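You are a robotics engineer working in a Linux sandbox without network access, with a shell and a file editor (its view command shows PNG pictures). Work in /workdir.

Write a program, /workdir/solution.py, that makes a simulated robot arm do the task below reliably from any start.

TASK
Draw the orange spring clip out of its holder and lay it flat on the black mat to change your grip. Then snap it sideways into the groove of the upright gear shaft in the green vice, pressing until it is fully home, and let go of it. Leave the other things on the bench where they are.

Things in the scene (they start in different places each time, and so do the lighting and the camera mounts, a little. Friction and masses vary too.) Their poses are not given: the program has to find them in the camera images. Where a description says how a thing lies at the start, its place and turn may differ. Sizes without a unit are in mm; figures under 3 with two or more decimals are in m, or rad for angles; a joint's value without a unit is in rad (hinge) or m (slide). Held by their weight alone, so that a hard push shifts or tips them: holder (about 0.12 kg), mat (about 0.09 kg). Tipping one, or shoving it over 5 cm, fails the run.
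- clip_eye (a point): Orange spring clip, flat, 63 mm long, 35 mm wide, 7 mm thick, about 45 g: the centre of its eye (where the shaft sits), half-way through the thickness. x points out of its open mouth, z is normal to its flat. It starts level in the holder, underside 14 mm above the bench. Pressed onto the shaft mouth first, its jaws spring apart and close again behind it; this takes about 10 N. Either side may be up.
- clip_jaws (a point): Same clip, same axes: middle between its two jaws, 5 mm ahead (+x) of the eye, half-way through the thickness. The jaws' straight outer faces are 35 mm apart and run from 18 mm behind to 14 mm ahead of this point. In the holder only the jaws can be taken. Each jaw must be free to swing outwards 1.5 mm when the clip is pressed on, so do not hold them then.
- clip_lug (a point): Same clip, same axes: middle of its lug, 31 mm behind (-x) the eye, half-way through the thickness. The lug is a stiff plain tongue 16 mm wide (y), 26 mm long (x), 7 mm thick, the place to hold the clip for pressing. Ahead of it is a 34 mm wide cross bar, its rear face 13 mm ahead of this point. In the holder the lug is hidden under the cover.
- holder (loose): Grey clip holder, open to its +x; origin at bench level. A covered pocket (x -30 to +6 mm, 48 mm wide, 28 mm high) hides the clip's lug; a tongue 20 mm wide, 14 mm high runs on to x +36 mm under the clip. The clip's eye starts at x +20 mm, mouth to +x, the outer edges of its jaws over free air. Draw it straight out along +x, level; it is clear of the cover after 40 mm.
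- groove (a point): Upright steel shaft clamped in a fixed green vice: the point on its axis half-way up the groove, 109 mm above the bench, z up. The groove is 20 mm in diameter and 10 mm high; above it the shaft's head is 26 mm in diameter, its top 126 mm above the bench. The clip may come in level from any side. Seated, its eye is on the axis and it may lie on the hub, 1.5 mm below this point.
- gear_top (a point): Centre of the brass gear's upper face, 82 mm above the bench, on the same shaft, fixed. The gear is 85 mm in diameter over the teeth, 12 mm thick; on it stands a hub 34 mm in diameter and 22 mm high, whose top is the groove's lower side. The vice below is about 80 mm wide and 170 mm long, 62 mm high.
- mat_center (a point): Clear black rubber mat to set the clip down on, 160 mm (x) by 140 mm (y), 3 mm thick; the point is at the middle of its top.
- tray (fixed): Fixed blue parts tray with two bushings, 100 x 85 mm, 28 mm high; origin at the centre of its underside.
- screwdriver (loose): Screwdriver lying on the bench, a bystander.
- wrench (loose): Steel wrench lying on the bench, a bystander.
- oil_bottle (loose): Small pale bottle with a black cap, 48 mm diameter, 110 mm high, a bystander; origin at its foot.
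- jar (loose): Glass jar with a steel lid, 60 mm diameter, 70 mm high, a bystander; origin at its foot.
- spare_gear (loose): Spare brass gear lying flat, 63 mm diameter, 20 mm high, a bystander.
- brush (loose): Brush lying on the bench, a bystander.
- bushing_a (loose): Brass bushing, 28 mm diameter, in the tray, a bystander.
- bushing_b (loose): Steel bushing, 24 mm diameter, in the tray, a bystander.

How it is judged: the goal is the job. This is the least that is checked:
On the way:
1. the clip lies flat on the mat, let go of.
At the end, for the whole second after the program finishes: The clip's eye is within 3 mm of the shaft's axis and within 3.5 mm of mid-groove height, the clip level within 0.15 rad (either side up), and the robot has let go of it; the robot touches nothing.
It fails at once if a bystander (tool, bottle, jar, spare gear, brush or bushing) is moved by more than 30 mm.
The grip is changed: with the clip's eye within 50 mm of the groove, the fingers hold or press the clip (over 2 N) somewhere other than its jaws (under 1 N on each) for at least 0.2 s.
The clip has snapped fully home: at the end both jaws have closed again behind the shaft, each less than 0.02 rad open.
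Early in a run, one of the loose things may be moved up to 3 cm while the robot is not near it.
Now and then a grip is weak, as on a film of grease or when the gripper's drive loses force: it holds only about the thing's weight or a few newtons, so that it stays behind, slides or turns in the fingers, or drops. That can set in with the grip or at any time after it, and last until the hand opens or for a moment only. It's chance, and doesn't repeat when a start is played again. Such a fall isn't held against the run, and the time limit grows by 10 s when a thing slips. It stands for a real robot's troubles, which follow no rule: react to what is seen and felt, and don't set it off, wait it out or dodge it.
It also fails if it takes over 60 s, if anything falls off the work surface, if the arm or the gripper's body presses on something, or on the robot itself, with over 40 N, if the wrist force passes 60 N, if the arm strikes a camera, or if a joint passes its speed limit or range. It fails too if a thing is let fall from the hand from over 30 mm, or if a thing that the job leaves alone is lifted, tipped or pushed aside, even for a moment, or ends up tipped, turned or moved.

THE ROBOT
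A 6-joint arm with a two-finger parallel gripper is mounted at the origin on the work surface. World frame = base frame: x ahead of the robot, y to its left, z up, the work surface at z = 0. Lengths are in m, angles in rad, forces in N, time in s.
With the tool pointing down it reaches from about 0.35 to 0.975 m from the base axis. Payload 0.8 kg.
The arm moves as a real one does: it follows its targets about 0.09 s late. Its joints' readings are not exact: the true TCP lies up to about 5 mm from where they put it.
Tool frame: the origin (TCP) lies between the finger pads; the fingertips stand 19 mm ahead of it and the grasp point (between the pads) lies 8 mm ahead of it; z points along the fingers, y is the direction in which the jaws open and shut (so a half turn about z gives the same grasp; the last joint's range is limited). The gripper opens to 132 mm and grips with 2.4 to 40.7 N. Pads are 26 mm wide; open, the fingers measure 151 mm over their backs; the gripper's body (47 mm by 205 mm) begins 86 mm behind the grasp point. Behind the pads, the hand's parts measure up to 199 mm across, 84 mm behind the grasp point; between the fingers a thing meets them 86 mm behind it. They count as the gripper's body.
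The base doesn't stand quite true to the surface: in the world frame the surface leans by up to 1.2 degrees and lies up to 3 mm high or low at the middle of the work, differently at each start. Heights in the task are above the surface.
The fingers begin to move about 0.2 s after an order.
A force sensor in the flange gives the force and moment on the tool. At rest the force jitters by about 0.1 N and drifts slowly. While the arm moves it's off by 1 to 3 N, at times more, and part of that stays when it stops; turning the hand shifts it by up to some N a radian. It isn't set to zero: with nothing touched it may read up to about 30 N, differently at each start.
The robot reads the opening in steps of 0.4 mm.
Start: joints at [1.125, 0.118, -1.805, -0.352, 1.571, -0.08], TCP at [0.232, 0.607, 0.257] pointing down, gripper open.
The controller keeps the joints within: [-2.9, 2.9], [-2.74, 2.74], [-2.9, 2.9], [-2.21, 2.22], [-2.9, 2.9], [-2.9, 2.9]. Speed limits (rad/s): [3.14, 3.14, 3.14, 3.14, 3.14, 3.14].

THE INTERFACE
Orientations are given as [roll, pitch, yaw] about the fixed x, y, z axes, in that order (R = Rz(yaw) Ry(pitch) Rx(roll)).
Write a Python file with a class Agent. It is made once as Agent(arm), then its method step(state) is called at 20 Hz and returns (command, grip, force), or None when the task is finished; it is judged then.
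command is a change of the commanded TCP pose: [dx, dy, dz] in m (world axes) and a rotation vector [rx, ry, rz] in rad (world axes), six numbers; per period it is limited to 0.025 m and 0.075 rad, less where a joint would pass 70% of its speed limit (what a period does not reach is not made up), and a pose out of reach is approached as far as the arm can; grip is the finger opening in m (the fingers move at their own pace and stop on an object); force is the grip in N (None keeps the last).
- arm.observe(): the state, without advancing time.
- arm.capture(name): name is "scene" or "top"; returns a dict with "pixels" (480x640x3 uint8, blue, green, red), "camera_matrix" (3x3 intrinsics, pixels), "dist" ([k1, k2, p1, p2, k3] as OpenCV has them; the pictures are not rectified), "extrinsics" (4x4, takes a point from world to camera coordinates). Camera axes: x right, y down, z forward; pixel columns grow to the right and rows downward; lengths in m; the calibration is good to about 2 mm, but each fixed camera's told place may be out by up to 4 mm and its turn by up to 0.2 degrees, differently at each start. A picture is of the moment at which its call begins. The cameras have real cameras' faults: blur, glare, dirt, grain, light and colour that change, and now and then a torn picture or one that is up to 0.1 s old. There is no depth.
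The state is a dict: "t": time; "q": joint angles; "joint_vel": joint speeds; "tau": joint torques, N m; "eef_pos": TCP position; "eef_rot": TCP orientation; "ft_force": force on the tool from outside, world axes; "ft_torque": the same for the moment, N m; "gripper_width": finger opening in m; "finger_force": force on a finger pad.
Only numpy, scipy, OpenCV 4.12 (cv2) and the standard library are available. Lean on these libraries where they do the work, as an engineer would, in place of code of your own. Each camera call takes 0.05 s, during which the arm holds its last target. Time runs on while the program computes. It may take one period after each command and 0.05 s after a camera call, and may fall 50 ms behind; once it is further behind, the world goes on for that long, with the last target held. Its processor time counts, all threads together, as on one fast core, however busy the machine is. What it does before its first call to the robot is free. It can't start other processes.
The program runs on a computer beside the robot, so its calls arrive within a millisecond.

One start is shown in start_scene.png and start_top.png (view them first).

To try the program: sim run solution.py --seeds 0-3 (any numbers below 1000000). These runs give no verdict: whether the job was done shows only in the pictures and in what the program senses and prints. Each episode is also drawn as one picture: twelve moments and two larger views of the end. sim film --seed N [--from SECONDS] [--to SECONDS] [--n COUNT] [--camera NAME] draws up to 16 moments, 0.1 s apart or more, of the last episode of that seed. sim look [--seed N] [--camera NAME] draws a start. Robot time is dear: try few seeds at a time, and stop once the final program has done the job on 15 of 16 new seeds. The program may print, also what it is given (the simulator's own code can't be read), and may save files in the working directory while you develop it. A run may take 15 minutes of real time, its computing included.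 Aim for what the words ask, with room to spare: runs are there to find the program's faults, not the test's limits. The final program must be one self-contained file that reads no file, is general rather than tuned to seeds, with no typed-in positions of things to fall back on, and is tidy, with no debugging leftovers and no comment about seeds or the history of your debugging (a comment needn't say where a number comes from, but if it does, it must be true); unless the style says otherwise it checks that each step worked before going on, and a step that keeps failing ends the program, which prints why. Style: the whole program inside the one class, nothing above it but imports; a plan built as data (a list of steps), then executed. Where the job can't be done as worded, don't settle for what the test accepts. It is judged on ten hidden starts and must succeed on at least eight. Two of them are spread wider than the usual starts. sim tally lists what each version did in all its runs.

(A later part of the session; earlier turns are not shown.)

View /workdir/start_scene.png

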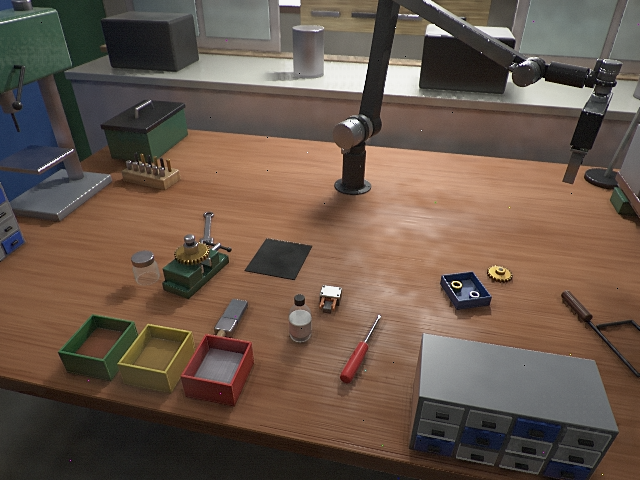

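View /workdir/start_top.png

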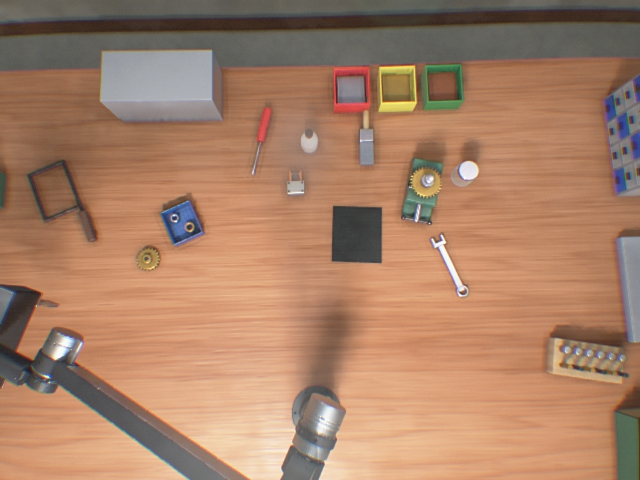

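```bash
cd /workdir; mkdir -p logs; (cat vis.py; cat <<'E'

from scipy.spatial.transform import Rotation as Rot
import pickle
class Agent(Vis):
    def __init__(s, arm):
        s.arm=arm; s.g=s.run(); s.grip=.132; s.f=10; s.log=[]; s.tag=''
        s.p=np.array([.232,.607,.257]); s.R=Rot.from_euler('xyz',[np.pi,0,1.205])
    def step(s,st):
        s.st=st; s.log.append((s.tag,s.p.copy(),s.R.as_euler('xyz'),s.grip,st))
        try: p,R=next(s.g)
        except StopIteration:
            pickle.dump(s.log,open('/workdir/logs/exp.pkl','wb')); return None
        c=np.r_[p-s.p,(R*s.R.inv()).as_rotvec()]; s.p=np.array(p);s.R=R
        return c,s.grip,s.f
    def wait(s,n):
        for _ in range(n): yield s.p,s.R
    def move(s,p,yaw,T):
        p0,R0=s.p.copy(),s.R; dv=(Rot.from_euler('xyz',[np.pi,0,yaw])*R0.inv()).as_rotvec(); n=int(T*20)
        for i in range(1,n+1):
            u=i/n;u=u*u*(3-2*u)
            yield p0+(np.array(p)-p0)*u,Rot.from_rotvec(dv*u)*R0
    def run(s):
        sh=s.arm.capture('top'); sh['pixels']=sh['pixels'].astype('f4')
        C=s.candidates(sh,'vice',(.55,0),(.27,.55),.005,.1,-.02,np.arange(18)*np.pi/9,'wood')
        q,P=s.refine(sh,'vice',C[0][1],.0025,.058,0); print(P)
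        s.tag='w';yield from s.wait(10)
        s.grip=0;s.tag='move'
        yield from s.move([P[0],P[1],.175],0,3.2)
        s.tag='w';yield from s.wait(20)
        f0=s.st['ft_force'];s.tag='down'
        while s.st['ft_force'][2]-f0[2]<4 and s.p[2]>.12: yield s.p-[0,0,.001],s.R
        s.tag='w';yield from s.wait(15)
        z=s.p[2]
        s.tag='up'
        for _ in range(14): yield s.p+[0,0,.0005],s.R
        s.grip=.06;s.tag='open';yield from s.wait(15)
        s.tag='dn';yield from s.move([P[0],P[1],z-.006],0,.5)
        yield from s.wait(8)
        s.grip=.02;s.f=4;s.tag='close';yield from s.wait(25)
        s.tag='adm';
        f0=s.log[-26][4]['ft_force']
        for _ in range(25): yield s.p+[0,np.clip((s.st['ft_force']-f0)[1]*.0002,-.001,.001),0],s.R
        s.grip=.05;s.tag='open';yield from s.wait(10)
        s.tag='turn';yield from s.move(s.p,-np.pi/2,1.7)
        yield from s.wait(8)
        s.grip=.02;s.f=4;s.tag='close';yield from s.wait(25)
        s.grip=.05;s.tag='open';yield from s.wait(10)
        yield from s.move(s.p+[0,0,.04],-np.pi/2,.5)
E
) > exp.py; sim run exp.py --seeds 0 --film; cat > show.py <<'E'
import pickle,sys,numpy as np
np.set_printoptions(precision=1,suppress=True,linewidth=200,floatmode='fixed')
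for t,p,r,g,st in pickle.load(open(sys.argv[1],'rb')):
    e=(st['eef_rot']-r+np.pi)%(2*np.pi)-np.pi
    print('%5.2f %-5s'%(st['t'],t),p*1e3,(st['eef_pos']-p)*1e3,e*1e3,st['ft_force'],'%.1f %.1f'%(st['gripper_width']*1e3,st['finger_force']))
E
python3 show.py logs/exp.pkl | awk 'NR%2==0 || NR>85'
```

```text
seed 0: ran (18.32 s, 0.12 s of it while the program computed)
  peaks (forces smoothed over 0.04 s; joint_speed as a share of its limit): {'wrist_N': 11.12, 'joint_speed': 0.45}
  printed:
    [ 0.54825481 -0.23879659  5.79235102]
seed 0 drawn, picture: /workdir/pics/film_25_0.png
1 run
 0.23 w     [232.0 607.0 257.0] [-2.5 -1.9 -7.0] [ 5.2 22.0  2.0] [  4.7   9.6 -16.3] 132.4 0.0
 0.33 w     [232.0 607.0 257.0] [-2.8 -2.4 -7.9] [ 5.4 24.3  2.1] [  4.6   8.8 -15.9] 132.4 0.0
 0.42 w     [232.0 607.0 257.0] [-2.6 -2.0 -7.1] [ 5.3 22.3  2.0] [  4.4   9.0 -15.4] 132.0 0.0
 0.53 w     [232.0 607.0 257.0] [-2.8 -2.3 -7.8] [ 5.5 24.0  2.0] [  4.7   9.2 -17.2] 132.0 0.0
 0.62 w     [232.0 607.0 257.0] [-2.6 -2.0 -7.2] [ 5.3 22.6  2.1] [  4.7   9.3 -16.2] 132.0 0.0
 0.72 move  [232.2 606.4 256.9] [-2.9 -1.7 -7.6] [ 5.4 23.8  2.9] [  4.9   9.2 -16.4] 132.0 0.0
 0.82 move  [234.0 601.6 256.5] [-4.5  3.7 -6.5] [ 5.5 20.4  9.6] [  4.9  10.1 -16.2] 132.0 0.0
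 0.93 move  [237.5 592.3 255.6] [-7.0 11.6 -0.2] [ 7.2  5.9 18.9] [  4.5  10.3 -16.6] 127.4 0.0
 1.02 move  [242.5 578.9 254.3] [-5.0 13.0  1.6] [-1.6  3.2 20.3] [  7.5  11.1 -15.7] 109.8 0.0
 1.12 move  [249.0 561.5 252.6] [-6.0 14.6  1.3] [ 0.9  3.9 22.6] [  5.3  10.8 -16.1] 89.4 0.0
 1.23 move  [256.8 540.6 250.6] [-6.7 17.3  2.3] [ 2.2  2.3 25.5] [  6.0   9.9 -16.0] 69.0 0.0
 1.32 move  [265.8 516.5 248.2] [-7.3 19.6  2.8] [ 2.4  2.0 28.7] [  4.3  10.3 -16.1] 48.2 0.0
 1.43 move  [276.0 489.4 245.6] [-7.9 21.7  3.3] [ 1.5  1.7 31.1] [  6.4   9.6 -17.7] 27.8 0.0
 1.52 move  [287.1 459.7 242.7] [-8.5 23.8  3.8] [ 1.7  1.2 33.2] [  5.4  10.6 -15.1] 7.4 0.0
 1.62 move  [299.1 427.6 239.6] [-9.1 25.6  4.2] [ 1.7  0.8 35.8] [  7.1  11.3 -14.3] 1.1 0.0
 1.73 move  [311.8 393.6 236.3] [-9.5 27.2  4.6] [ 1.5  0.1 38.0] [  7.8  10.9 -16.7] 0.4 0.0
 1.82 move  [325.2 357.8 232.8] [-9.7 28.8  5.2] [ 1.3 -2.2 40.0] [  7.7   9.6 -15.4] 0.4 0.0
 1.93 move  [339.1 320.7 229.2] [-9.7 30.1  5.9] [ 0.9 -4.3 41.5] [ 10.0   9.7 -15.9] 0.4 0.0
 2.02 move  [353.4 282.4 225.5] [-10.0  30.8   6.0] [ 0.7 -4.4 42.8] [  9.8   9.4 -17.1] 0.4 0.0
 2.12 move  [368.0 243.4 221.7] [-10.1  31.5   6.2] [ 0.5 -5.0 43.6] [  7.2   8.9 -15.8] 0.4 0.0
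 2.23 move  [382.7 203.9 217.9] [-10.2  31.8   6.3] [ 0.2 -5.2 44.1] [  7.7   7.4 -15.1] 0.4 0.0
 2.33 move  [397.5 164.3 214.1] [-10.6  31.7   6.0] [ 0.6 -2.7 44.2] [  9.5   9.2 -15.1] 0.4 0.0
 2.42 move  [412.3 124.8 210.3] [-10.7  31.5   5.7] [ 0.7 -2.0 43.8] [ 10.0   7.7 -17.3] 0.4 0.0
 2.52 move  [426.9  85.8 206.5] [-10.3  30.9   7.7] [-2.5 -6.1 43.2] [  8.2   6.5 -15.4] 0.4 0.0
 2.62 move  [441.2  47.6 202.8] [-11.5  30.3   5.9] [-1.3 -4.5 41.9] [ 10.8   5.8 -15.7] 0.4 0.0
 2.73 move  [455.1  10.4 199.2] [-15.6  29.3  -0.0] [ 2.4  7.7 40.6] [ 11.3   7.1 -18.9] 0.4 0.0
 2.83 move  [468.5 -25.4 195.7] [-14.5  28.6   0.9] [ 1.4  4.8 39.0] [ 10.5   6.6 -15.1] 0.4 0.0
 2.92 move  [481.2 -59.4 192.4] [-14.0  27.5   1.0] [ 1.4  4.9 36.9] [ 13.1   5.0 -16.4] 0.4 0.0
 3.02 move  [493.2 -91.5 189.3] [-13.6  26.1   0.8] [ 1.7  5.5 34.3] [ 11.2   2.9 -13.7] 0.4 0.0
 3.12 move  [ 504.3 -121.2  186.4] [-12.9  24.2   0.9] [ 1.6  5.2 31.3] [ 11.5   4.4 -16.7] 0.4 0.0
 3.23 move  [ 514.4 -148.3  183.8] [-12.3  21.9   0.8] [ 1.5  5.5 27.4] [ 11.4   2.3 -14.8] 0.4 0.0
 3.33 move  [ 523.4 -172.4  181.4] [-11.7  18.8   0.7] [ 1.1  5.8 22.6] [ 13.2   2.2 -16.5] 0.4 0.0
 3.42 move  [ 531.3 -193.3  179.4] [-11.3  14.9   0.6] [ 0.9  5.9 16.7] [ 10.9   3.2 -15.3] 0.4 0.0
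 3.52 move  [ 537.7 -210.7  177.7] [-11.1  10.2   0.4] [ 0.9  5.9 10.1] [ 12.8   3.6 -17.0] 0.4 0.0
 3.62 move  [ 542.8 -224.1  176.4] [-10.8   5.0   0.2] [-6.5  9.5  4.8] [ 10.8   1.6 -17.8] 0.4 0.0
 3.73 move  [ 546.2 -233.4  175.5] [-6.7  4.3  0.6] [0.2 3.0 3.1] [ 10.9   2.7 -16.2] 0.4 0.0
 3.83 move  [ 548.0 -238.2  175.1] [-4.3  0.3  0.7] [-6.1  4.9  0.5] [ 12.7   1.9 -15.7] 0.4 0.0
 3.92 w     [ 548.3 -238.8  175.0] [-1.6 -1.0  0.3] [-2.3  2.7 -1.6] [ 11.3   3.1 -16.1] 0.4 0.0
 4.03 w     [ 548.3 -238.8  175.0] [-0.3 -0.0  0.2] [ 2.3  0.1 -1.2] [ 11.3   3.7 -15.7] 0.4 0.0
 4.12 w     [ 548.3 -238.8  175.0] [0.4 0.7 0.2] [ 2.7 -0.5  0.0] [ 11.6   2.6 -15.9] 0.4 0.0
 4.22 w     [ 548.3 -238.8  175.0] [1.0 1.6 0.3] [ 2.7 -0.8  1.9] [ 12.2   2.8 -15.7] 0.4 0.0
 4.33 w     [ 548.3 -238.8  175.0] [1.6 2.8 0.4] [ 1.7 -0.5  4.4] [ 11.5   2.9 -16.5] 0.4 0.0
 4.42 w     [ 548.3 -238.8  175.0] [2.3 4.3 0.4] [ 1.1 -0.3  7.4] [ 11.3   2.8 -16.6] 0.4 0.0
 4.47 w     [ 548.3 -238.8  175.0] [2.7 5.2 0.4] [ 1.0 -0.3  9.1] [ 12.2   3.2 -16.5] 0.4 0.0
 4.53 w     [ 548.3 -238.8  175.0] [3.4 6.6 0.4] [ 8.3 -4.2  8.7] [ 12.3   3.6 -15.7] 0.4 0.0
 4.58 w     [ 548.3 -238.8  175.0] [2.4 4.7 0.4] [-0.8  0.7  8.8] [ 11.9   3.0 -16.6] 0.4 0.0
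 4.62 w     [ 548.3 -238.8  175.0] [1.6 3.1 0.4] [-7.3  4.2  8.5] [ 11.5   2.1 -16.0] 0.4 0.0
 4.67 w     [ 548.3 -238.8  175.0] [1.9 3.6 0.4] [-3.9  2.4  8.0] [ 11.3   2.8 -16.2] 0.4 0.0
 4.72 w     [ 548.3 -238.8  175.0] [2.2 4.1 0.4] [-2.2  1.5  8.4] [ 11.8   3.0 -15.8] 0.4 0.0
 4.78 w     [ 548.3 -238.8  175.0] [2.5 4.8 0.4] [-0.6  0.6  8.9] [ 11.4   2.3 -15.9] 0.4 0.0
 4.83 w     [ 548.3 -238.8  175.0] [2.9 5.6 0.4] [ 4.1 -1.9  8.6] [ 11.8   3.0 -16.4] 0.4 0.0
 4.88 w     [ 548.3 -238.8  175.0] [2.7 5.2 0.4] [ 1.4 -0.5  8.9] [ 11.7   2.3 -16.3] 0.4 0.0
 4.92 down  [ 548.3 -238.8  174.0] [2.7 5.0 1.4] [ 1.6 -0.9  8.6] [ 11.7   2.8 -16.2] 0.4 0.0
 4.97 down  [ 548.3 -238.8  173.0] [3.0 4.8 2.4] [ 0.2 -1.4  8.8] [ 11.5   2.5 -16.5] 0.4 0.0
 5.03 down  [ 548.3 -238.8  172.0] [3.5 4.9 2.9] [ 1.6 -3.1  8.7] [ 11.5   2.7 -16.2] 0.4 0.0
 5.08 down  [ 548.3 -238.8  171.0] [3.8 4.8 3.3] [ 1.5 -3.3  8.7] [ 11.9   2.3 -16.3] 0.4 0.0
 5.12 down  [ 548.3 -238.8  170.0] [4.0 4.3 3.7] [ 1.2 -4.0  8.1] [ 10.8   2.7 -16.3] 0.4 0.0
 5.17 down  [ 548.3 -238.8  169.0] [4.1 3.0 4.4] [-1.0 -4.5  6.9] [ 11.0   1.6 -15.7] 0.4 0.0
 5.22 down  [ 548.3 -238.8  168.0] [4.2 2.1 5.1] [-1.7 -5.4  5.6] [ 11.9   2.2 -15.2] 0.4 0.0
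 5.28 down  [ 548.3 -238.8  167.0] [4.3 1.3 5.5] [-2.0 -6.0  4.5] [ 11.6   2.3 -15.6] 0.4 0.0
 5.33 down  [ 548.3 -238.8  166.0] [4.4 0.4 6.0] [-2.7 -6.6  3.4] [ 11.9   3.1 -16.7] 0.4 0.0
 5.38 down  [ 548.3 -238.8  165.0] [ 4.3 -0.3  6.3] [-3.5 -7.3  2.4] [ 11.8   3.4 -15.3] 0.4 0.0
 5.42 down  [ 548.3 -238.8  164.0] [ 3.7 -0.5  5.7] [-2.9 -6.3  1.6] [ 11.7   2.6 -15.7] 0.4 0.0
 5.47 down  [ 548.3 -238.8  163.0] [ 2.7 -0.5  4.6] [-1.8 -4.1  1.0] [ 11.8   2.7 -15.5] 0.4 0.0
 5.53 down  [ 548.3 -238.8  162.0] [ 1.9 -0.4  3.7] [-1.0 -2.5  0.5] [ 12.0   2.1 -15.4] 0.4 0.0
 5.58 down  [ 548.3 -238.8  161.0] [ 1.6 -0.5  3.3] [-0.8 -1.9  0.1] [ 11.9   2.8 -15.7] 0.4 0.0
 5.62 down  [ 548.3 -238.8  160.0] [ 1.4 -0.5  3.1] [-0.7 -1.8 -0.2] [ 11.6   3.1 -15.8] 0.4 0.0
 5.67 down  [ 548.3 -238.8  159.0] [ 1.1 -0.5  2.8] [-0.6 -1.4 -0.3] [ 12.5   2.6 -15.3] 0.4 0.0
 5.72 down  [ 548.3 -238.8  158.0] [ 0.9 -0.5  2.6] [-0.4 -0.9 -0.4] [ 12.9   1.9 -15.2] 0.4 0.0
 5.78 down  [ 548.3 -238.8  157.0] [ 0.7 -0.4  2.4] [-0.2 -0.6 -0.4] [ 12.1   2.5 -15.4] 0.4 0.0
 5.83 down  [ 548.3 -238.8  156.0] [ 0.6 -0.4  2.3] [-0.1 -0.4 -0.4] [ 12.0   2.7 -15.8] 0.4 0.0
 5.88 down  [ 548.3 -238.8  155.0] [ 0.6 -0.3  2.2] [-0.1 -0.4 -0.4] [ 12.5   2.7 -15.4] 0.4 0.0
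 5.92 down  [ 548.3 -238.8  154.0] [ 0.6 -0.3  2.2] [-0.1 -0.3 -0.4] [ 12.6   2.6 -15.2] 0.4 0.0
 5.97 down  [ 548.3 -238.8  153.0] [ 0.5 -0.3  2.1] [-0.1 -0.2 -0.4] [ 12.3   2.3 -15.2] 0.4 0.0
 6.03 down  [ 548.3 -238.8  152.0] [ 0.5 -0.3  2.1] [-0.0 -0.1 -0.4] [ 12.0   3.3 -15.4] 0.4 0.0
 6.08 down  [ 548.3 -238.8  151.0] [ 0.5 -0.3  2.0] [-0.0 -0.0 -0.4] [ 12.0   3.5 -15.7] 0.4 0.0
 6.12 down  [ 548.3 -238.8  150.0] [ 0.5 -0.3  2.0] [-0.0 -0.0 -0.4] [ 11.9   3.3 -16.1] 0.4 0.0
 6.17 down  [ 548.3 -238.8  149.0] [ 0.4 -0.3  2.0] [ 0.0 -0.0 -0.4] [ 11.9   3.0 -15.3] 0.4 0.0
 6.22 down  [ 548.3 -238.8  148.0] [ 0.4 -0.3  2.0] [-0.0  0.0 -0.4] [ 12.0   2.0 -16.0] 0.4 0.0
 6.28 down  [ 548.3 -238.8  147.0] [ 0.4 -0.3  2.0] [-0.0  0.0 -0.4] [ 11.9   2.8 -16.0] 0.4 0.0
 6.33 down  [ 548.3 -238.8  146.0] [ 0.4 -0.3  2.0] [ 0.0  0.0 -0.4] [ 11.8   2.7 -15.3] 0.4 0.0
 6.38 down  [ 548.3 -238.8  145.0] [ 0.4 -0.3  2.0] [ 0.0 -0.0 -0.4] [ 12.2   3.2 -14.4] 0.4 1.7
 6.42 down  [ 548.3 -238.8  144.0] [ 1.3 -0.9  3.3] [-2.6 -2.9  4.1] [ 11.7   2.5 -15.1] 0.4 0.0
 6.47 down  [ 548.3 -238.8  143.0] [ 1.6 -1.2  4.2] [-3.3 -4.6  0.3] [ 11.3   3.1 -13.8] 0.4 0.0
 6.53 down  [ 548.3 -238.8  142.0] [ 2.4 -1.5  5.1] [-5.1 -6.9  2.4] [ 12.1   1.5 -13.9] 0.4 0.0
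 6.58 down  [ 548.3 -238.8  141.0] [ 2.9 -1.8  5.9] [-5.5 -8.4 -0.7] [ 5.8  5.8 -0.1] 0.4 9.8
 6.62 w     [ 548.3 -238.8  141.0] [ 3.2 -1.9  6.1] [-6.1 -8.9  3.7] [ 8.8  4.1 -8.6] 0.4 3.9
 6.67 w     [ 548.3 -238.8  141.0] [ 3.5 -2.0  6.2] [ -6.1 -10.3   3.4] [ 11.2   3.4 -13.7] 0.4 0.0
 6.72 w     [ 548.3 -238.8  141.0] [ 3.7 -2.1  6.0] [ -6.6 -11.1   0.6] [ 12.4   2.9 -11.6] 0.4 1.6
 6.78 w     [ 548.3 -238.8  141.0] [ 3.7 -2.1  6.1] [ -6.6 -11.1   2.9] [ 8.2  4.5 -5.7] 0.4 6.0
 6.83 w     [ 548.3 -238.8  141.0] [ 3.7 -2.0  6.0] [ -6.3 -11.1   2.0] [ 11.2   3.2 -11.4] 0.4 1.9
 6.88 w     [ 548.3 -238.8  141.0] [ 3.7 -2.0  6.1] [ -6.4 -11.0   3.4] [ 10.6   3.7 -10.5] 0.4 2.3
 6.92 w     [ 548.3 -238.8  141.0] [ 3.7 -2.1  6.0] [ -6.4 -11.2   1.5] [ 6.8  5.8 -2.9] 0.4 6.8
 6.97 w     [ 548.3 -238.8  141.0] [ 3.7 -2.0  6.1] [ -6.4 -11.0   2.7] [ 10.6   3.6 -11.0] 0.4 1.8
 7.03 w     [ 548.3 -238.8  141.0] [ 3.7 -2.0  6.0] [ -6.3 -11.1   3.1] [ 9.5  3.6 -8.8] 0.4 3.7
 7.08 w     [ 548.3 -238.8  141.0] [ 3.7 -2.1  6.0] [ -6.4 -11.1   2.0] [ 8.2  4.6 -5.9] 0.4 5.2
 7.12 w     [ 548.3 -238.8  141.0] [ 3.7 -2.0  6.0] [ -6.4 -11.1   2.5] [ 9.5  3.9 -9.0] 0.4 3.1
 7.17 w     [ 548.3 -238.8  141.0] [ 3.7 -2.0  6.0] [ -6.3 -11.1   3.1] [ 9.4  4.5 -8.7] 0.4 3.5
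 7.22 w     [ 548.3 -238.8  141.0] [ 3.7 -2.0  6.0] [ -6.4 -11.1   2.6] [ 9.2  4.8 -7.3] 0.4 4.4
 7.28 w     [ 548.3 -238.8  141.0] [ 3.7 -2.0  6.0] [ -6.3 -11.1   2.3] [ 9.8  4.5 -8.6] 0.4 3.8
 7.33 w     [ 548.3 -238.8  141.0] [ 3.7 -2.0  6.0] [ -6.4 -11.1   2.7] [10.2  4.2 -8.5] 0.4 3.7
 7.38 up    [ 548.3 -238.8  141.5] [ 3.7 -2.0  5.5] [ -6.3 -11.1   2.9] [10.1  4.2 -8.4] 0.4 3.9
 7.42 up    [ 548.3 -238.8  142.0] [ 3.7 -2.0  5.0] [ -6.4 -11.1   2.7] [ 9.6  4.1 -8.6] 0.4 3.8
 7.47 up    [ 548.3 -238.8  142.5] [ 3.7 -2.0  4.5] [ -6.3 -11.1   2.6] [ 9.9  4.0 -8.5] 0.4 3.9
 7.53 up    [ 548.3 -238.8  143.0] [ 3.7 -2.0  4.0] [ -6.4 -11.0   2.6] [10.2  3.9 -8.5] 0.4 3.8
 7.58 up    [ 548.3 -238.8  143.5] [ 3.7 -2.0  3.5] [ -6.1 -10.8   2.6] [10.8  3.7 -8.9] 0.4 3.6
 7.62 up    [ 548.3 -238.8  144.0] [ 3.7 -2.0  3.0] [ -6.0 -10.6   2.5] [11.3  3.4 -9.5] 0.4 3.5
 7.67 up    [ 548.3 -238.8  144.5] [ 3.7 -2.0  2.5] [ -5.8 -10.4   2.4] [12.0  3.1 -9.5] 0.4 3.3
 7.72 up    [ 548.3 -238.8  145.0] [ 3.7 -2.0  2.0] [ -5.5 -10.2   2.3] [12.5  2.7 -9.9] 0.4 3.1
 7.78 up    [ 548.3 -238.8  145.5] [ 3.7 -2.0  1.5] [ -5.4 -10.0   2.3] [ 13.3   2.6 -10.3] 0.4 3.0
 7.83 up    [ 548.3 -238.8  146.0] [ 3.6 -2.0  1.0] [-5.2 -9.8  2.2] [ 13.9   2.2 -10.7] 0.4 2.8
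 7.88 up    [ 548.3 -238.8  146.5] [ 3.6 -2.0  0.5] [-5.1 -9.6  2.1] [ 14.7   2.0 -11.1] 0.4 2.6
 7.92 up    [ 548.3 -238.8  147.0] [ 3.6 -2.1  0.0] [-4.8 -9.4  1.6] [ 15.2   1.7 -11.1] 0.4 2.5
 7.97 up    [ 548.3 -238.8  147.5] [ 3.5 -2.0 -0.4] [-4.4 -8.6 -2.9] [ 15.7   0.6 -11.9] 0.4 2.3
 8.03 up    [ 548.3 -238.8  148.0] [ 2.7 -1.7 -1.0] [-2.8 -6.4 -7.5] [ 15.8   1.0 -11.9] 0.4 2.2
 8.07 open  [ 548.3 -238.8  148.0] [ 2.0 -1.3 -1.0] [-1.2 -3.9 -8.6] [ 16.0   1.8 -12.0] 0.4 1.9
 8.12 open  [ 548.3 -238.8  148.0] [ 1.4 -0.9 -1.0] [-0.3 -1.9 -7.2] [ 15.1   1.5 -12.0] 0.4 1.8
 8.18 open  [ 548.3 -238.8  148.0] [ 0.9 -0.7 -1.0] [ 0.5 -0.7 -6.2] [ 14.9   1.7 -12.3] 0.4 1.7
 8.22 open  [ 548.3 -238.8  148.0] [ 0.6 -0.5 -1.0] [ 0.9  0.3 -5.1] [ 14.6   1.4 -12.1] 0.4 1.6
 8.28 open  [ 548.3 -238.8  148.0] [-0.4 -1.8 -0.9] [-5.5  4.4 -4.6] [ 14.7   1.4 -12.6] 4.9 1.6
 8.32 open  [ 548.3 -238.8  148.0] [-1.9 -4.2 -0.8] [-15.1  10.0  -4.8] [ 13.7  -0.9 -11.8] 13.0 1.6
 8.38 open  [ 548.3 -238.8  148.0] [-3.1 -6.3 -0.7] [-15.7  11.1  -7.8] [ 12.9  -0.1 -13.1] 22.9 1.5
 8.43 open  [ 548.3 -238.8  148.0] [-4.7 -8.4 -1.2] [ -7.7   9.7 -13.8] [ 12.4   0.8 -13.4] 32.7 0.3
 8.47 open  [ 548.3 -238.8  148.0] [-6.1 -9.9 -1.9] [-15.0  15.9 -12.4] [ 11.7  -2.0 -13.8] 42.9 0.0
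 8.53 open  [ 548.3 -238.8  148.0] [-2.7 -0.1 -3.2] [21.3  2.0 -1.8] [ 12.1   5.5 -16.5] 52.8 0.0
 8.57 open  [ 548.3 -238.8  148.0] [-4.1  1.5 -5.1] [ 7.8 16.0  5.7] [ 11.4   2.3 -18.6] 57.4 0.0
 8.62 open  [ 548.3 -238.8  148.0] [-1.3  5.6 -4.0] [12.6 10.5 11.6] [ 11.2   1.0 -18.1] 59.1 0.0
 8.68 open  [ 548.3 -238.8  148.0] [ 1.2  7.5 -2.4] [19.5  1.7 12.5] [ 13.2   3.3 -16.3] 59.8 0.0
 8.72 open  [ 548.3 -238.8  148.0] [-2.1  3.3 -3.3] [ 2.6 14.0 11.2] [ 12.0   2.3 -15.7] 59.8 0.0
 8.78 open  [ 548.3 -238.8  148.0] [-2.6  3.9 -4.5] [14.9 10.7  7.3] [ 12.9   3.0 -17.4] 59.8 0.0
 8.82 dn    [ 548.3 -238.8  147.6] [-2.1  2.6 -3.1] [15.0  7.3  5.1] [ 11.6   3.5 -17.8] 59.8 0.0
 8.88 dn    [ 548.3 -238.8  146.6] [-2.5 -0.0 -1.0] [4.3 9.4 4.7] [ 11.7   2.9 -16.4] 59.8 0.0
 8.93 dn    [ 548.3 -238.8  145.2] [-2.8  0.3 -0.3] [6.3 9.2 3.4] [ 11.4   2.7 -15.4] 59.8 0.0
 8.97 dn    [ 548.3 -238.8  143.4] [-2.1  1.5  1.1] [10.9  5.3  2.6] [ 11.2   1.7 -16.0] 59.8 0.0
 9.03 dn    [ 548.3 -238.8  141.5] [0.1 1.1 5.0] [ 6.8 -2.5  2.8] [ 10.9   2.1 -15.3] 59.8 0.0
 9.07 dn    [ 548.3 -238.8  139.6] [2.4 0.5 8.4] [ 0.8 -8.8  3.7] [ 11.6   1.7 -14.5] 59.8 0.0
 9.12 dn    [ 548.3 -238.8  137.8] [2.6 1.3 8.2] [ 0.3 -7.6  4.9] [ 11.8   2.5 -14.6] 59.8 0.0
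 9.18 dn    [ 548.3 -238.8  136.4] [2.5 2.5 6.7] [ 1.2 -4.7  6.3] [ 11.9   2.8 -15.6] 59.8 0.0
 9.22 dn    [ 548.3 -238.8  135.4] [3.0 3.5 5.7] [ 0.5 -4.3  8.0] [ 11.2   2.3 -15.9] 59.8 0.0
 9.28 dn    [ 548.3 -238.8  135.0] [4.0 4.8 4.7] [ 4.7 -7.1  8.6] [ 12.2   3.5 -14.4] 59.8 0.0
 9.32 dn    [ 548.3 -238.8  135.0] [3.1 3.4 3.3] [-0.3 -3.4  7.7] [ 12.7   3.2 -15.6] 59.8 0.0
 9.38 dn    [ 548.3 -238.8  135.0] [1.5 1.2 2.3] [-9.9  3.4  7.2] [ 11.9   2.5 -16.1] 59.8 0.0
 9.43 dn    [ 548.3 -238.8  135.0] [2.0 2.3 1.7] [-2.7  0.0  6.2] [ 11.5   2.7 -15.4] 59.8 0.0
 9.47 dn    [ 548.3 -238.8  135.0] [2.8 3.6 1.6] [ 3.8 -3.7  5.9] [ 12.4   2.3 -15.7] 59.8 0.0
 9.53 dn    [ 548.3 -238.8  135.0] [2.7 3.5 1.4] [ 2.6 -3.0  6.2] [ 12.5   2.4 -16.3] 59.8 0.0
 9.57 dn    [ 548.3 -238.8  135.0] [2.3 3.0 1.1] [ 3.1 -2.7  4.9] [ 12.3   2.5 -16.1] 59.8 0.0
 9.62 dn    [ 548.3 -238.8  135.0] [1.5 1.8 0.9] [-0.3 -0.3  3.8] [ 12.8   2.6 -15.4] 59.8 0.0
 9.68 dn    [ 548.3 -238.8  135.0] [1.0 0.9 0.7] [-2.0  0.9  2.9] [ 11.9   1.6 -15.3] 59.8 0.0
 9.72 close [ 548.3 -238.8  135.0] [0.9 0.6 0.7] [-1.7  0.7  2.1] [ 11.8   2.0 -16.1] 59.8 0.0
 9.78 close [ 548.3 -238.8  135.0] [0.7 0.3 0.6] [-1.5  0.7  1.5] [ 11.9   2.0 -15.7] 59.8 0.0
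 9.82 close [ 548.3 -238.8  135.0] [0.6 0.1 0.5] [-1.4  0.7  0.9] [ 12.4   2.0 -15.8] 59.8 0.0
 9.88 close [ 548.3 -238.8  135.0] [ 0.5 -0.1  0.5] [-1.4  0.8  0.5] [ 12.0   2.3 -15.5] 59.8 0.0
 9.93 close [ 548.3 -238.8  135.0] [ 0.4 -0.3  0.5] [-1.3  0.8  0.2] [ 12.3   2.2 -15.4] 55.6 0.0
 9.97 close [ 548.3 -238.8  135.0] [ 0.4 -0.3  0.5] [-1.2  0.7  0.0] [ 11.8   2.0 -15.2] 47.2 0.0
10.03 close [ 548.3 -238.8  135.0] [ 0.3 -0.4  0.5] [-1.1  0.7 -0.1] [ 11.9   2.1 -15.8] 37.7 0.0
10.07 close [ 548.3 -238.8  135.0] [ 0.3 -0.3  0.4] [-0.6  0.5 -0.2] [ 10.7   1.1 -14.6] 27.8 1.6
10.12 close [ 548.3 -238.8  135.0] [0.7 0.7 0.3] [  3.4  -1.1 -10.9] [ 10.2   1.7 -14.9] 25.7 4.4
10.18 close [ 548.3 -238.8  135.0] [0.7 0.7 0.2] [ 4.6 -1.7 -6.0] [ 12.4   3.5 -15.7] 25.7 4.0
10.22 close [ 548.3 -238.8  135.0] [0.7 0.7 0.2] [ 3.9 -0.9 -9.3] [ 11.0   3.2 -15.6] 25.7 4.0
10.28 close [ 548.3 -238.8  135.0] [0.7 0.7 0.2] [ 4.4 -1.2 -8.0] [ 11.5   2.3 -15.7] 25.7 4.0
10.32 close [ 548.3 -238.8  135.0] [0.7 0.7 0.2] [ 4.0 -1.4 -8.8] [ 12.0   2.7 -15.5] 25.7 4.0
10.38 close [ 548.3 -238.8  135.0] [0.7 0.7 0.2] [ 4.1 -1.3 -8.9] [ 11.8   2.7 -15.5] 25.7 4.0
10.43 close [ 548.3 -238.8  135.0] [0.7 0.7 0.2] [ 4.3 -1.3 -8.9] [ 11.8   2.9 -15.4] 25.7 4.0
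10.47 close [ 548.3 -238.8  135.0] [0.7 0.7 0.2] [ 3.9 -1.2 -8.7] [ 11.8   2.9 -15.6] 25.7 4.0
10.53 close [ 548.3 -238.8  135.0] [0.7 0.7 0.2] [ 4.3 -1.5 -8.8] [ 11.5   3.1 -15.6] 25.7 4.0
10.57 close [ 548.3 -238.8  135.0] [0.7 0.7 0.2] [ 3.8 -1.2 -8.6] [ 11.3   3.1 -15.5] 25.7 4.0
10.62 close [ 548.3 -238.8  135.0] [0.7 0.7 0.2] [ 4.3 -1.4 -8.8] [ 11.3   3.2 -15.2] 25.7 4.0
10.68 close [ 548.3 -238.8  135.0] [0.7 0.7 0.2] [ 3.8 -1.3 -8.6] [ 11.5   3.1 -15.3] 25.7 4.0
10.72 close [ 548.3 -238.8  135.0] [0.7 0.7 0.2] [ 4.3 -1.5 -8.8] [ 11.3   2.9 -15.4] 25.7 4.0
10.78 close [ 548.3 -238.8  135.0] [0.7 0.7 0.2] [ 3.9 -1.3 -8.6] [ 11.5   3.2 -15.3] 25.7 4.0
10.82 close [ 548.3 -238.8  135.0] [0.7 0.7 0.2] [ 4.2 -1.5 -8.8] [ 11.2   3.0 -15.1] 25.7 4.0
10.88 close [ 548.3 -238.8  135.0] [0.7 0.7 0.2] [ 3.9 -1.4 -8.7] [ 11.3   3.2 -15.1] 25.7 4.0
10.93 close [ 548.3 -238.8  135.0] [0.7 0.7 0.2] [ 4.1 -1.5 -8.7] [ 11.1   3.2 -15.3] 25.7 4.0
10.97 adm   [ 548.3 -238.5  135.0] [0.7 0.4 0.2] [ 3.9 -1.4 -8.7] [ 11.3   3.0 -15.2] 25.7 4.0
11.03 adm   [ 548.3 -238.2  135.0] [0.7 0.1 0.2] [ 4.0 -1.5 -8.7] [ 11.2   3.3 -15.1] 25.7 4.0
11.07 adm   [ 548.3 -237.8  135.0] [ 0.7 -0.3  0.2] [ 3.8 -1.9 -8.4] [ 11.0   3.3 -15.1] 25.7 4.0
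11.12 adm   [ 548.3 -237.5  135.0] [ 0.7 -0.6  0.2] [ 3.7 -2.0 -7.8] [ 11.1   3.0 -14.7] 25.7 4.0
11.18 adm   [ 548.3 -237.2  135.0] [ 0.7 -0.9  0.2] [ 3.6 -2.1 -7.3] [ 10.8   3.1 -14.7] 25.7 4.0
11.22 adm   [ 548.3 -236.9  135.0] [ 0.7 -1.2  0.2] [ 3.4 -2.2 -6.9] [ 11.4   3.2 -14.5] 25.7 4.0
11.28 adm   [ 548.3 -236.6  135.0] [ 0.7 -1.5  0.2] [ 3.4 -2.3 -6.7] [ 10.9   3.2 -14.4] 25.7 4.0
11.32 adm   [ 548.3 -236.2  135.0] [ 0.7 -1.9  0.2] [ 2.7 -2.2 -6.3] [ 11.0   3.1 -14.4] 25.7 4.0
11.38 adm   [ 548.3 -235.9  135.0] [ 0.7 -2.1  0.2] [ 1.4 -1.7 -5.9] [ 11.3   2.6 -14.5] 25.7 4.0
11.43 adm   [ 548.3 -235.7  135.0] [ 0.7 -2.3  0.2] [ 0.0 -1.3 -5.4] [ 11.8   2.4 -14.6] 25.7 4.0
11.47 adm   [ 548.3 -235.6  135.0] [ 0.7 -2.4  0.2] [-1.2 -0.9 -5.0] [ 11.9   2.3 -15.0] 25.7 4.0
11.53 adm   [ 548.3 -235.4  135.0] [ 0.6 -2.6  0.2] [-2.5 -0.4 -4.1] [ 12.2   2.0 -15.0] 25.7 4.0
11.57 adm   [ 548.3 -235.3  135.0] [ 0.6 -2.6  0.2] [-3.5 -0.1 -3.4] [ 12.5   2.1 -14.7] 25.7 4.0
11.62 adm   [ 548.3 -235.2  135.0] [ 0.6 -2.7  0.2] [-4.1  0.1 -3.3] [ 12.2   2.2 -13.7] 25.7 4.0
11.68 adm   [ 548.3 -235.1  135.0] [ 0.6 -2.9  0.2] [-4.4  0.1 -3.2] [ 12.5   1.7 -14.2] 25.7 4.0
11.72 adm   [ 548.3 -235.1  135.0] [ 0.6 -2.9  0.2] [-4.2 -0.2 -3.2] [ 12.9   1.9 -14.2] 25.7 4.0
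11.78 adm   [ 548.3 -235.0  135.0] [ 0.6 -3.0  0.2] [-3.7 -0.6 -3.4] [ 12.9   2.0 -13.6] 25.7 4.0
11.82 adm   [ 548.3 -234.9  135.0] [ 0.6 -3.1  0.2] [-2.9 -1.0 -3.6] [ 13.9   1.6 -14.4] 25.7 4.0
11.88 adm   [ 548.3 -234.9  135.0] [ 0.6 -3.1  0.2] [-1.9 -1.6 -3.9] [ 14.8   0.9 -15.8] 25.7 4.0
11.93 adm   [ 548.3 -235.0  135.0] [ 0.5 -3.0  0.2] [-0.6 -2.4 -4.3] [ 15.9   0.6 -16.3] 25.7 4.0
11.97 adm   [ 548.3 -235.2  135.0] [ 0.5 -2.8  0.2] [ 1.1 -3.1 -4.7] [ 16.7   0.2 -17.2] 25.7 4.0
12.03 adm   [ 548.3 -235.5  135.0] [ 0.5 -2.5  0.2] [ 2.1 -3.4 -3.8] [ 16.8   0.2 -17.4] 25.7 4.0
12.07 adm   [ 548.3 -235.8  135.0] [ 0.4 -2.3  0.3] [ 1.7 -2.9  0.2] [ 17.2   0.6 -17.5] 25.7 4.0
12.12 adm   [ 548.3 -236.0  135.0] [ 0.4 -2.0  0.3] [ 1.1 -2.6  3.3] [ 17.1   0.1 -17.0] 25.7 4.0
12.18 adm   [ 548.3 -236.3  135.0] [ 0.4 -1.7  0.3] [ 1.4 -2.7  3.4] [ 16.9   0.2 -17.1] 25.7 4.0
12.22 open  [ 548.3 -236.3  135.0] [ 0.4 -1.8  0.3] [ 2.1 -3.0  3.5] [ 16.6   0.9 -16.9] 25.7 4.0
12.28 open  [ 548.3 -236.3  135.0] [ 0.4 -1.8  0.3] [ 2.2 -3.0  3.6] [ 16.8   0.6 -17.0] 25.7 4.0
12.32 open  [ 548.3 -236.3  135.0] [ 0.4 -1.8  0.3] [ 2.1 -3.0  3.6] [ 16.7   0.8 -16.9] 25.7 4.0
12.38 open  [ 548.3 -236.3  135.0] [ 0.4 -1.8  0.2] [ 2.2 -3.0  3.6] [ 16.7   0.9 -17.1] 25.7 4.0
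12.43 open  [ 548.3 -236.3  135.0] [-2.0 -1.3 -1.4] [1.8 5.1 4.9] [ 12.0   3.3 -15.4] 30.3 0.0
12.47 open  [ 548.3 -236.3  135.0] [-4.1 -0.6 -4.0] [ 1.7 13.2  4.5] [ 12.2   2.9 -15.9] 38.4 0.0
12.53 open  [ 548.3 -236.3  135.0] [-4.1 -0.2 -3.8] [ 1.5 12.7  3.6] [ 12.0   3.6 -16.0] 45.8 0.0
12.57 open  [ 548.3 -236.3  135.0] [-2.7 -0.2 -2.6] [0.5 9.3 3.4] [ 12.8   3.3 -15.1] 48.6 0.0
12.62 open  [ 548.3 -236.3  135.0] [-2.7  0.8 -2.8] [2.3 9.5 3.4] [ 12.1   2.9 -15.6] 49.6 0.0
12.68 open  [ 548.3 -236.3  135.0] [-3.1  1.9 -3.7] [ 4.0 11.6  3.8] [ 11.7   2.6 -16.6] 50.0 0.0
12.72 turn  [ 548.3 -236.3  135.0] [-2.6  2.5 -3.4] [ 3.5 11.0  8.2] [ 11.9   2.8 -15.9] 50.0 0.0
12.78 turn  [ 548.3 -236.3  135.0] [-1.5  3.0 -2.5] [ 2.6  8.7 17.7] [ 12.4   3.3 -15.9] 50.0 0.0
12.82 turn  [ 548.3 -236.3  135.0] [-1.4  4.1 -2.9] [ 2.9  9.7 29.2] [ 12.5   2.6 -15.8] 50.0 0.0
12.88 turn  [ 548.3 -236.3  135.0] [-1.6  5.4 -3.7] [ 3.8 11.7 41.3] [ 11.3   2.4 -16.1] 50.0 0.0
12.93 turn  [ 548.3 -236.3  135.0] [-0.8  6.4 -3.3] [ 3.7 10.6 53.4] [ 12.2   1.4 -16.5] 50.0 0.0
12.97 turn  [ 548.3 -236.3  135.0] [ 0.4  7.3 -2.6] [ 9.8  5.6 63.4] [ 13.6   1.9 -15.0] 50.0 0.0
13.03 turn  [ 548.3 -236.3  135.0] [-1.1  5.2 -2.9] [-0.7 11.0 72.2] [ 12.3   0.5 -15.8] 50.0 0.0
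13.07 turn  [ 548.3 -236.3  135.0] [-1.9  4.6 -3.6] [-3.7 13.8 80.3] [ 13.0   1.8 -16.1] 50.0 0.0
13.12 turn  [ 548.3 -236.3  135.0] [-1.0  5.8 -3.2] [ 2.7 10.4 87.5] [ 11.4   1.0 -15.0] 50.0 0.0
13.18 turn  [ 548.3 -236.3  135.0] [ 0.0  6.6 -2.6] [ 5.7  7.9 94.9] [ 12.0   1.0 -14.9] 50.0 0.0
13.22 turn  [ 548.3 -236.3  135.0] [-0.2  7.1 -3.0] [  5.5   9.2 101.8] [ 11.9  -0.3 -16.0] 50.0 0.0
13.28 turn  [ 548.3 -236.3  135.0] [-0.9  6.7 -3.6] [  3.7  11.2 105.9] [ 11.1  -0.3 -17.6] 50.0 0.0
13.32 turn  [ 548.3 -236.3  135.0] [-1.0  5.7 -3.2] [ -2.2  10.7 109.9] [ 11.8  -1.6 -15.8] 50.0 0.0
13.38 turn  [ 548.3 -236.3  135.0] [-0.7  5.3 -2.7] [ -3.9   9.2 113.4] [ 11.9  -0.1 -16.4] 50.0 0.0
13.43 turn  [ 548.3 -236.3  135.0] [-1.0  5.5 -3.1] [ -3.9  10.1 115.9] [ 11.7  -0.4 -15.2] 50.0 0.0
13.47 turn  [ 548.3 -236.3  135.0] [-1.2  5.9 -3.5] [ -3.9  11.1 117.4] [ 10.2  -1.8 -15.6] 50.0 0.0
13.53 turn  [ 548.3 -236.3  135.0] [-0.7  6.1 -3.1] [ -2.0  10.2 117.5] [ 10.3  -1.6 -16.3] 50.0 0.0
13.57 turn  [ 548.3 -236.3  135.0] [-0.3  6.3 -2.7] [ -1.5   9.2 116.5] [ 11.1  -4.1 -16.3] 50.0 0.0
13.62 turn  [ 548.3 -236.3  135.0] [-0.4  6.7 -3.1] [ -0.6  10.8 114.2] [  9.7  -4.6 -17.3] 50.0 0.0
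13.68 turn  [ 548.3 -236.3  135.0] [-0.7  6.9 -3.5] [ -1.9  11.5 110.9] [ 10.2  -4.2 -15.8] 50.0 0.0
13.72 turn  [ 548.3 -236.3  135.0] [-0.3  6.8 -3.1] [ -1.8  10.6 106.5] [  9.0  -4.2 -16.5] 50.0 0.0
13.78 turn  [ 548.3 -236.3  135.0] [-0.2  6.6 -2.8] [ -2.5   9.5 104.3] [  9.0  -5.6 -14.5] 50.0 0.0
13.82 turn  [ 548.3 -236.3  135.0] [-0.4  6.8 -3.2] [ -3.6  10.3 100.9] [  7.4  -6.0 -16.5] 50.0 0.0
13.88 turn  [ 548.3 -236.3  135.0] [-0.6  6.9 -3.4] [-4.5 10.7 96.8] [  7.2  -4.9 -16.2] 50.0 0.0
13.93 turn  [ 548.3 -236.3  135.0] [-0.3  6.7 -3.0] [-4.6  9.5 92.1] [  6.9  -7.6 -15.8] 50.0 0.0
13.97 turn  [ 548.3 -236.3  135.0] [-0.2  6.7 -2.8] [-4.7  8.9 86.6] [  5.8  -6.4 -13.3] 50.0 0.0
14.03 turn  [ 548.3 -236.3  135.0] [-0.4  6.8 -3.2] [-5.9  9.3 80.4] [  6.0  -7.0 -16.3] 50.0 0.0
14.07 turn  [ 548.3 -236.3  135.0] [-0.6  6.8 -3.4] [-6.7  9.2 73.4] [  6.8  -6.3 -15.3] 50.0 0.0
14.12 turn  [ 548.3 -236.3  135.0] [-0.3  6.7 -3.0] [-6.4  8.3 65.6] [  6.2  -6.4 -15.8] 50.0 0.0
14.18 turn  [ 548.3 -236.3  135.0] [-0.2  6.7 -2.9] [-6.3  7.9 57.2] [  5.7  -6.6 -15.2] 50.0 0.0
14.22 turn  [ 548.3 -236.3  135.0] [-0.5  6.8 -3.2] [-7.4  8.1 47.9] [  5.4  -6.5 -16.0] 50.0 0.0
14.28 turn  [ 548.3 -236.3  135.0] [-0.5  6.8 -3.3] [-7.9  8.0 38.0] [  5.1  -7.6 -16.3] 50.0 0.0
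14.32 turn  [ 548.3 -236.3  135.0] [-0.3  6.7 -3.0] [-7.3  7.6 27.3] [  5.2  -7.2 -16.2] 50.0 0.0
14.38 turn  [ 548.3 -236.3  135.0] [-0.2  6.7 -2.9] [-7.3  7.2 16.1] [  5.2  -7.9 -15.6] 50.0 0.0
14.43 turn  [ 548.3 -236.3  135.0] [-0.4  6.7 -3.2] [-7.5  7.3  8.7] [  4.9  -7.8 -16.3] 50.0 0.0
14.47 turn  [ 548.3 -236.3  135.0] [-0.2  6.7 -3.0] [-6.8  6.9  6.2] [  5.1  -7.8 -16.0] 50.0 0.0
14.53 turn  [ 548.3 -236.3  135.0] [ 0.2  6.4 -2.6] [-5.2  6.1  5.5] [  5.0  -7.4 -15.3] 50.0 0.0
14.57 turn  [ 548.3 -236.3  135.0] [ 0.0  5.7 -2.4] [-5.0  5.1  4.7] [  4.9  -7.8 -15.7] 50.0 0.0
14.62 turn  [ 548.3 -236.3  135.0] [-0.5  5.0 -2.7] [-5.9  4.6  3.5] [  4.8  -8.0 -16.5] 50.0 0.0
14.68 turn  [ 548.3 -236.3  135.0] [-0.7  4.3 -2.7] [-5.7  4.4  2.4] [  5.2  -7.1 -16.7] 50.0 0.0
14.72 turn  [ 548.3 -236.3  135.0] [-0.7  3.6 -2.3] [-4.7  3.7  1.3] [  4.7  -7.6 -16.2] 50.0 0.0
14.78 turn  [ 548.3 -236.3  135.0] [-0.9  2.9 -2.3] [-4.6  3.2  0.9] [  5.3  -7.2 -15.9] 50.0 0.0
14.82 close [ 548.3 -236.3  135.0] [-1.3  2.4 -2.5] [-5.2  3.4  0.4] [  4.8  -7.1 -16.0] 50.0 0.0
14.88 close [ 548.3 -236.3  135.0] [-1.5  2.1 -2.5] [-5.3  3.4 -0.0] [  5.2  -7.6 -16.4] 50.0 0.0
14.93 close [ 548.3 -236.3  135.0] [-1.4  1.6 -2.2] [-4.7  3.0 -0.3] [  5.2  -7.7 -16.6] 50.0 0.0
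14.97 close [ 548.3 -236.3  135.0] [-1.0  1.1 -1.6] [-3.5  2.3 -0.6] [  4.7  -6.9 -16.2] 50.0 0.0
15.03 close [ 548.3 -236.3  135.0] [-0.5  0.6 -0.9] [-2.2  1.6 -0.7] [  4.7  -7.3 -16.2] 45.4 0.0
15.07 close [ 548.3 -236.3  135.0] [-0.3  0.3 -0.5] [-1.5  1.1 -0.8] [  4.6  -7.4 -15.5] 37.3 0.0
15.12 close [ 548.3 -236.3  135.0] [-0.1  0.1 -0.4] [-1.2  1.1 -0.9] [  4.3  -7.2 -15.7] 27.8 0.0
15.18 close [ 548.3 -236.3  135.0] [-0.5  0.1 -0.4] [-1.9  0.4 -1.4] [  3.1  -6.6 -13.9] 25.7 3.8
15.22 close [ 548.3 -236.3  135.0] [-0.6  0.1 -0.4] [-2.5  1.0 -1.7] [  4.0  -7.2 -16.0] 25.7 3.9
15.28 close [ 548.3 -236.3  135.0] [-0.6  0.1 -0.4] [-2.7  1.2 -1.6] [  4.2  -7.5 -16.8] 25.7 4.0
15.32 close [ 548.3 -236.3  135.0] [-0.6  0.1 -0.5] [-2.2  1.1 -1.4] [  3.9  -7.3 -15.8] 25.7 4.0
15.38 close [ 548.3 -236.3  135.0] [-0.6  0.1 -0.5] [-2.1  1.2 -1.4] [  3.9  -7.4 -15.3] 25.7 4.0
15.43 close [ 548.3 -236.3  135.0] [-0.6  0.1 -0.4] [-2.5  1.3 -1.3] [  4.0  -7.3 -16.0] 25.7 4.0
15.47 close [ 548.3 -236.3  135.0] [-0.6  0.1 -0.4] [-2.6  1.4 -1.2] [  3.8  -7.5 -17.0] 25.7 4.0
15.53 close [ 548.3 -236.3  135.0] [-0.6  0.1 -0.4] [-2.6  1.4 -1.1] [  3.5  -7.4 -16.7] 25.7 4.0
15.57 close [ 548.3 -236.3  135.0] [-0.6  0.1 -0.4] [-2.7  1.5 -1.1] [  3.4  -7.4 -16.0] 25.7 4.0
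15.62 close [ 548.3 -236.3  135.0] [-0.6  0.1 -0.4] [-2.8  1.5 -1.0] [  3.8  -7.0 -16.7] 25.7 4.0
15.68 close [ 548.3 -236.3  135.0] [-0.6  0.1 -0.4] [-2.9  1.6 -1.0] [  3.9  -7.4 -16.9] 25.7 4.0
15.72 close [ 548.3 -236.3  135.0] [-0.6  0.1 -0.4] [-2.9  1.6 -1.0] [  3.7  -7.3 -16.9] 25.7 4.0
15.78 close [ 548.3 -236.3  135.0] [-0.6  0.1 -0.4] [-3.0  1.6 -0.9] [  3.5  -7.1 -17.1] 25.7 4.0
15.82 close [ 548.3 -236.3  135.0] [-0.6  0.1 -0.4] [-3.0  1.6 -0.9] [  3.5  -7.1 -17.1] 25.7 4.0
15.88 close [ 548.3 -236.3  135.0] [-0.6  0.1 -0.4] [-3.1  1.7 -0.9] [  3.5  -7.2 -17.0] 25.7 4.0
15.93 close [ 548.3 -236.3  135.0] [-0.6  0.1 -0.4] [-3.2  1.7 -0.9] [  3.5  -7.0 -17.5] 25.7 4.0
15.97 close [ 548.3 -236.3  135.0] [-0.6  0.1 -0.4] [-3.2  1.8 -0.9] [  3.3  -6.7 -17.2] 25.7 4.0
16.02 close [ 548.3 -236.3  135.0] [-0.6  0.1 -0.4] [-3.2  1.8 -0.8] [  3.6  -7.1 -17.2] 25.7 4.0
16.07 open  [ 548.3 -236.3  135.0] [-0.6  0.0 -0.4] [-3.3  1.8 -0.8] [  3.3  -6.9 -17.2] 25.7 4.0
16.12 open  [ 548.3 -236.3  135.0] [-0.6  0.0 -0.4] [-3.3  1.8 -0.8] [  3.6  -6.9 -17.7] 25.7 4.0
16.18 open  [ 548.3 -236.3  135.0] [-0.6  0.1 -0.4] [-3.4  1.8 -0.8] [  3.3  -6.9 -17.4] 25.7 4.0
16.23 open  [ 548.3 -236.3  135.0] [-0.6  0.0 -0.4] [-3.4  1.9 -0.8] [  3.4  -6.9 -17.6] 25.7 4.0
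16.27 open  [ 548.3 -236.3  135.0] [ 0.5 -0.4  0.8] [-0.2  0.3  3.0] [  4.9  -7.6 -16.9] 30.3 0.0
16.32 open  [ 548.3 -236.3  135.0] [ 2.3 -1.4  3.0] [ 4.8 -2.2  2.9] [  4.6  -7.6 -15.4] 38.4 0.0
16.38 open  [ 548.3 -236.3  135.0] [ 2.8 -1.7  3.8] [ 6.1 -2.8  2.8] [  3.8  -7.9 -15.6] 45.8 0.0
16.43 open  [ 548.3 -236.3  135.0] [ 2.4 -1.4  3.3] [ 4.9 -2.2  3.0] [  3.8  -7.8 -16.1] 48.6 0.0
16.48 open  [ 548.3 -236.3  135.0] [ 2.1 -1.3  3.0] [ 4.0 -1.8  2.9] [  4.8  -7.0 -16.4] 49.6 0.0
16.52 open  [ 548.3 -236.3  135.0] [ 2.5 -1.5  3.5] [ 5.2 -2.3  2.9] [  4.9  -7.1 -15.9] 50.0 0.0
16.57 open  [ 548.3 -236.3  136.1] [ 2.7 -1.6  2.7] [ 5.9 -2.8  2.9] [  5.2  -7.3 -15.9] 50.0 0.0
16.62 open  [ 548.3 -236.3  139.2] [ 2.2 -1.3 -0.6] [ 4.9 -2.3  2.9] [  4.9  -7.0 -16.6] 50.0 0.0
16.68 open  [ 548.3 -236.3  143.6] [ 1.2 -0.9 -4.3] [ 2.2 -0.7  2.8] [  4.7  -6.8 -16.4] 50.0 0.0
16.73 open  [ 548.3 -236.3  149.1] [ 0.6 -0.6 -7.0] [ 0.4 -0.2  2.2] [  4.8  -6.2 -17.3] 50.0 0.0
16.77 open  [ 548.3 -236.3  155.0] [ 0.7 -0.6 -8.0] [ 0.8 -0.3  1.6] [  4.5  -7.2 -16.6] 50.0 0.0
16.82 open  [ 548.3 -236.3  160.9] [ 1.1 -0.8 -7.8] [ 2.2 -1.0  1.2] [  5.8  -6.5 -15.2] 50.0 0.0
16.88 open  [ 548.3 -236.3  166.4] [ 1.4 -1.0 -6.7] [ 3.4 -1.8  0.9] [  5.9  -8.0 -15.3] 50.0 0.0
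16.93 open  [ 548.3 -236.3  170.8] [ 1.6 -1.0 -5.2] [ 4.1 -2.1  0.6] [  5.8  -8.0 -16.6] 50.0 0.0
16.98 open  [ 548.3 -236.3  173.9] [ 1.6 -1.1 -3.1] [ 4.5 -2.3  0.3] [  4.1  -7.6 -15.8] 50.0 0.0
17.02 open  [ 548.3 -236.3  175.0] [ 1.6 -1.0 -0.4] [ 4.8 -2.5  0.2] [  4.5  -7.2 -14.3] 50.0 0.0
```

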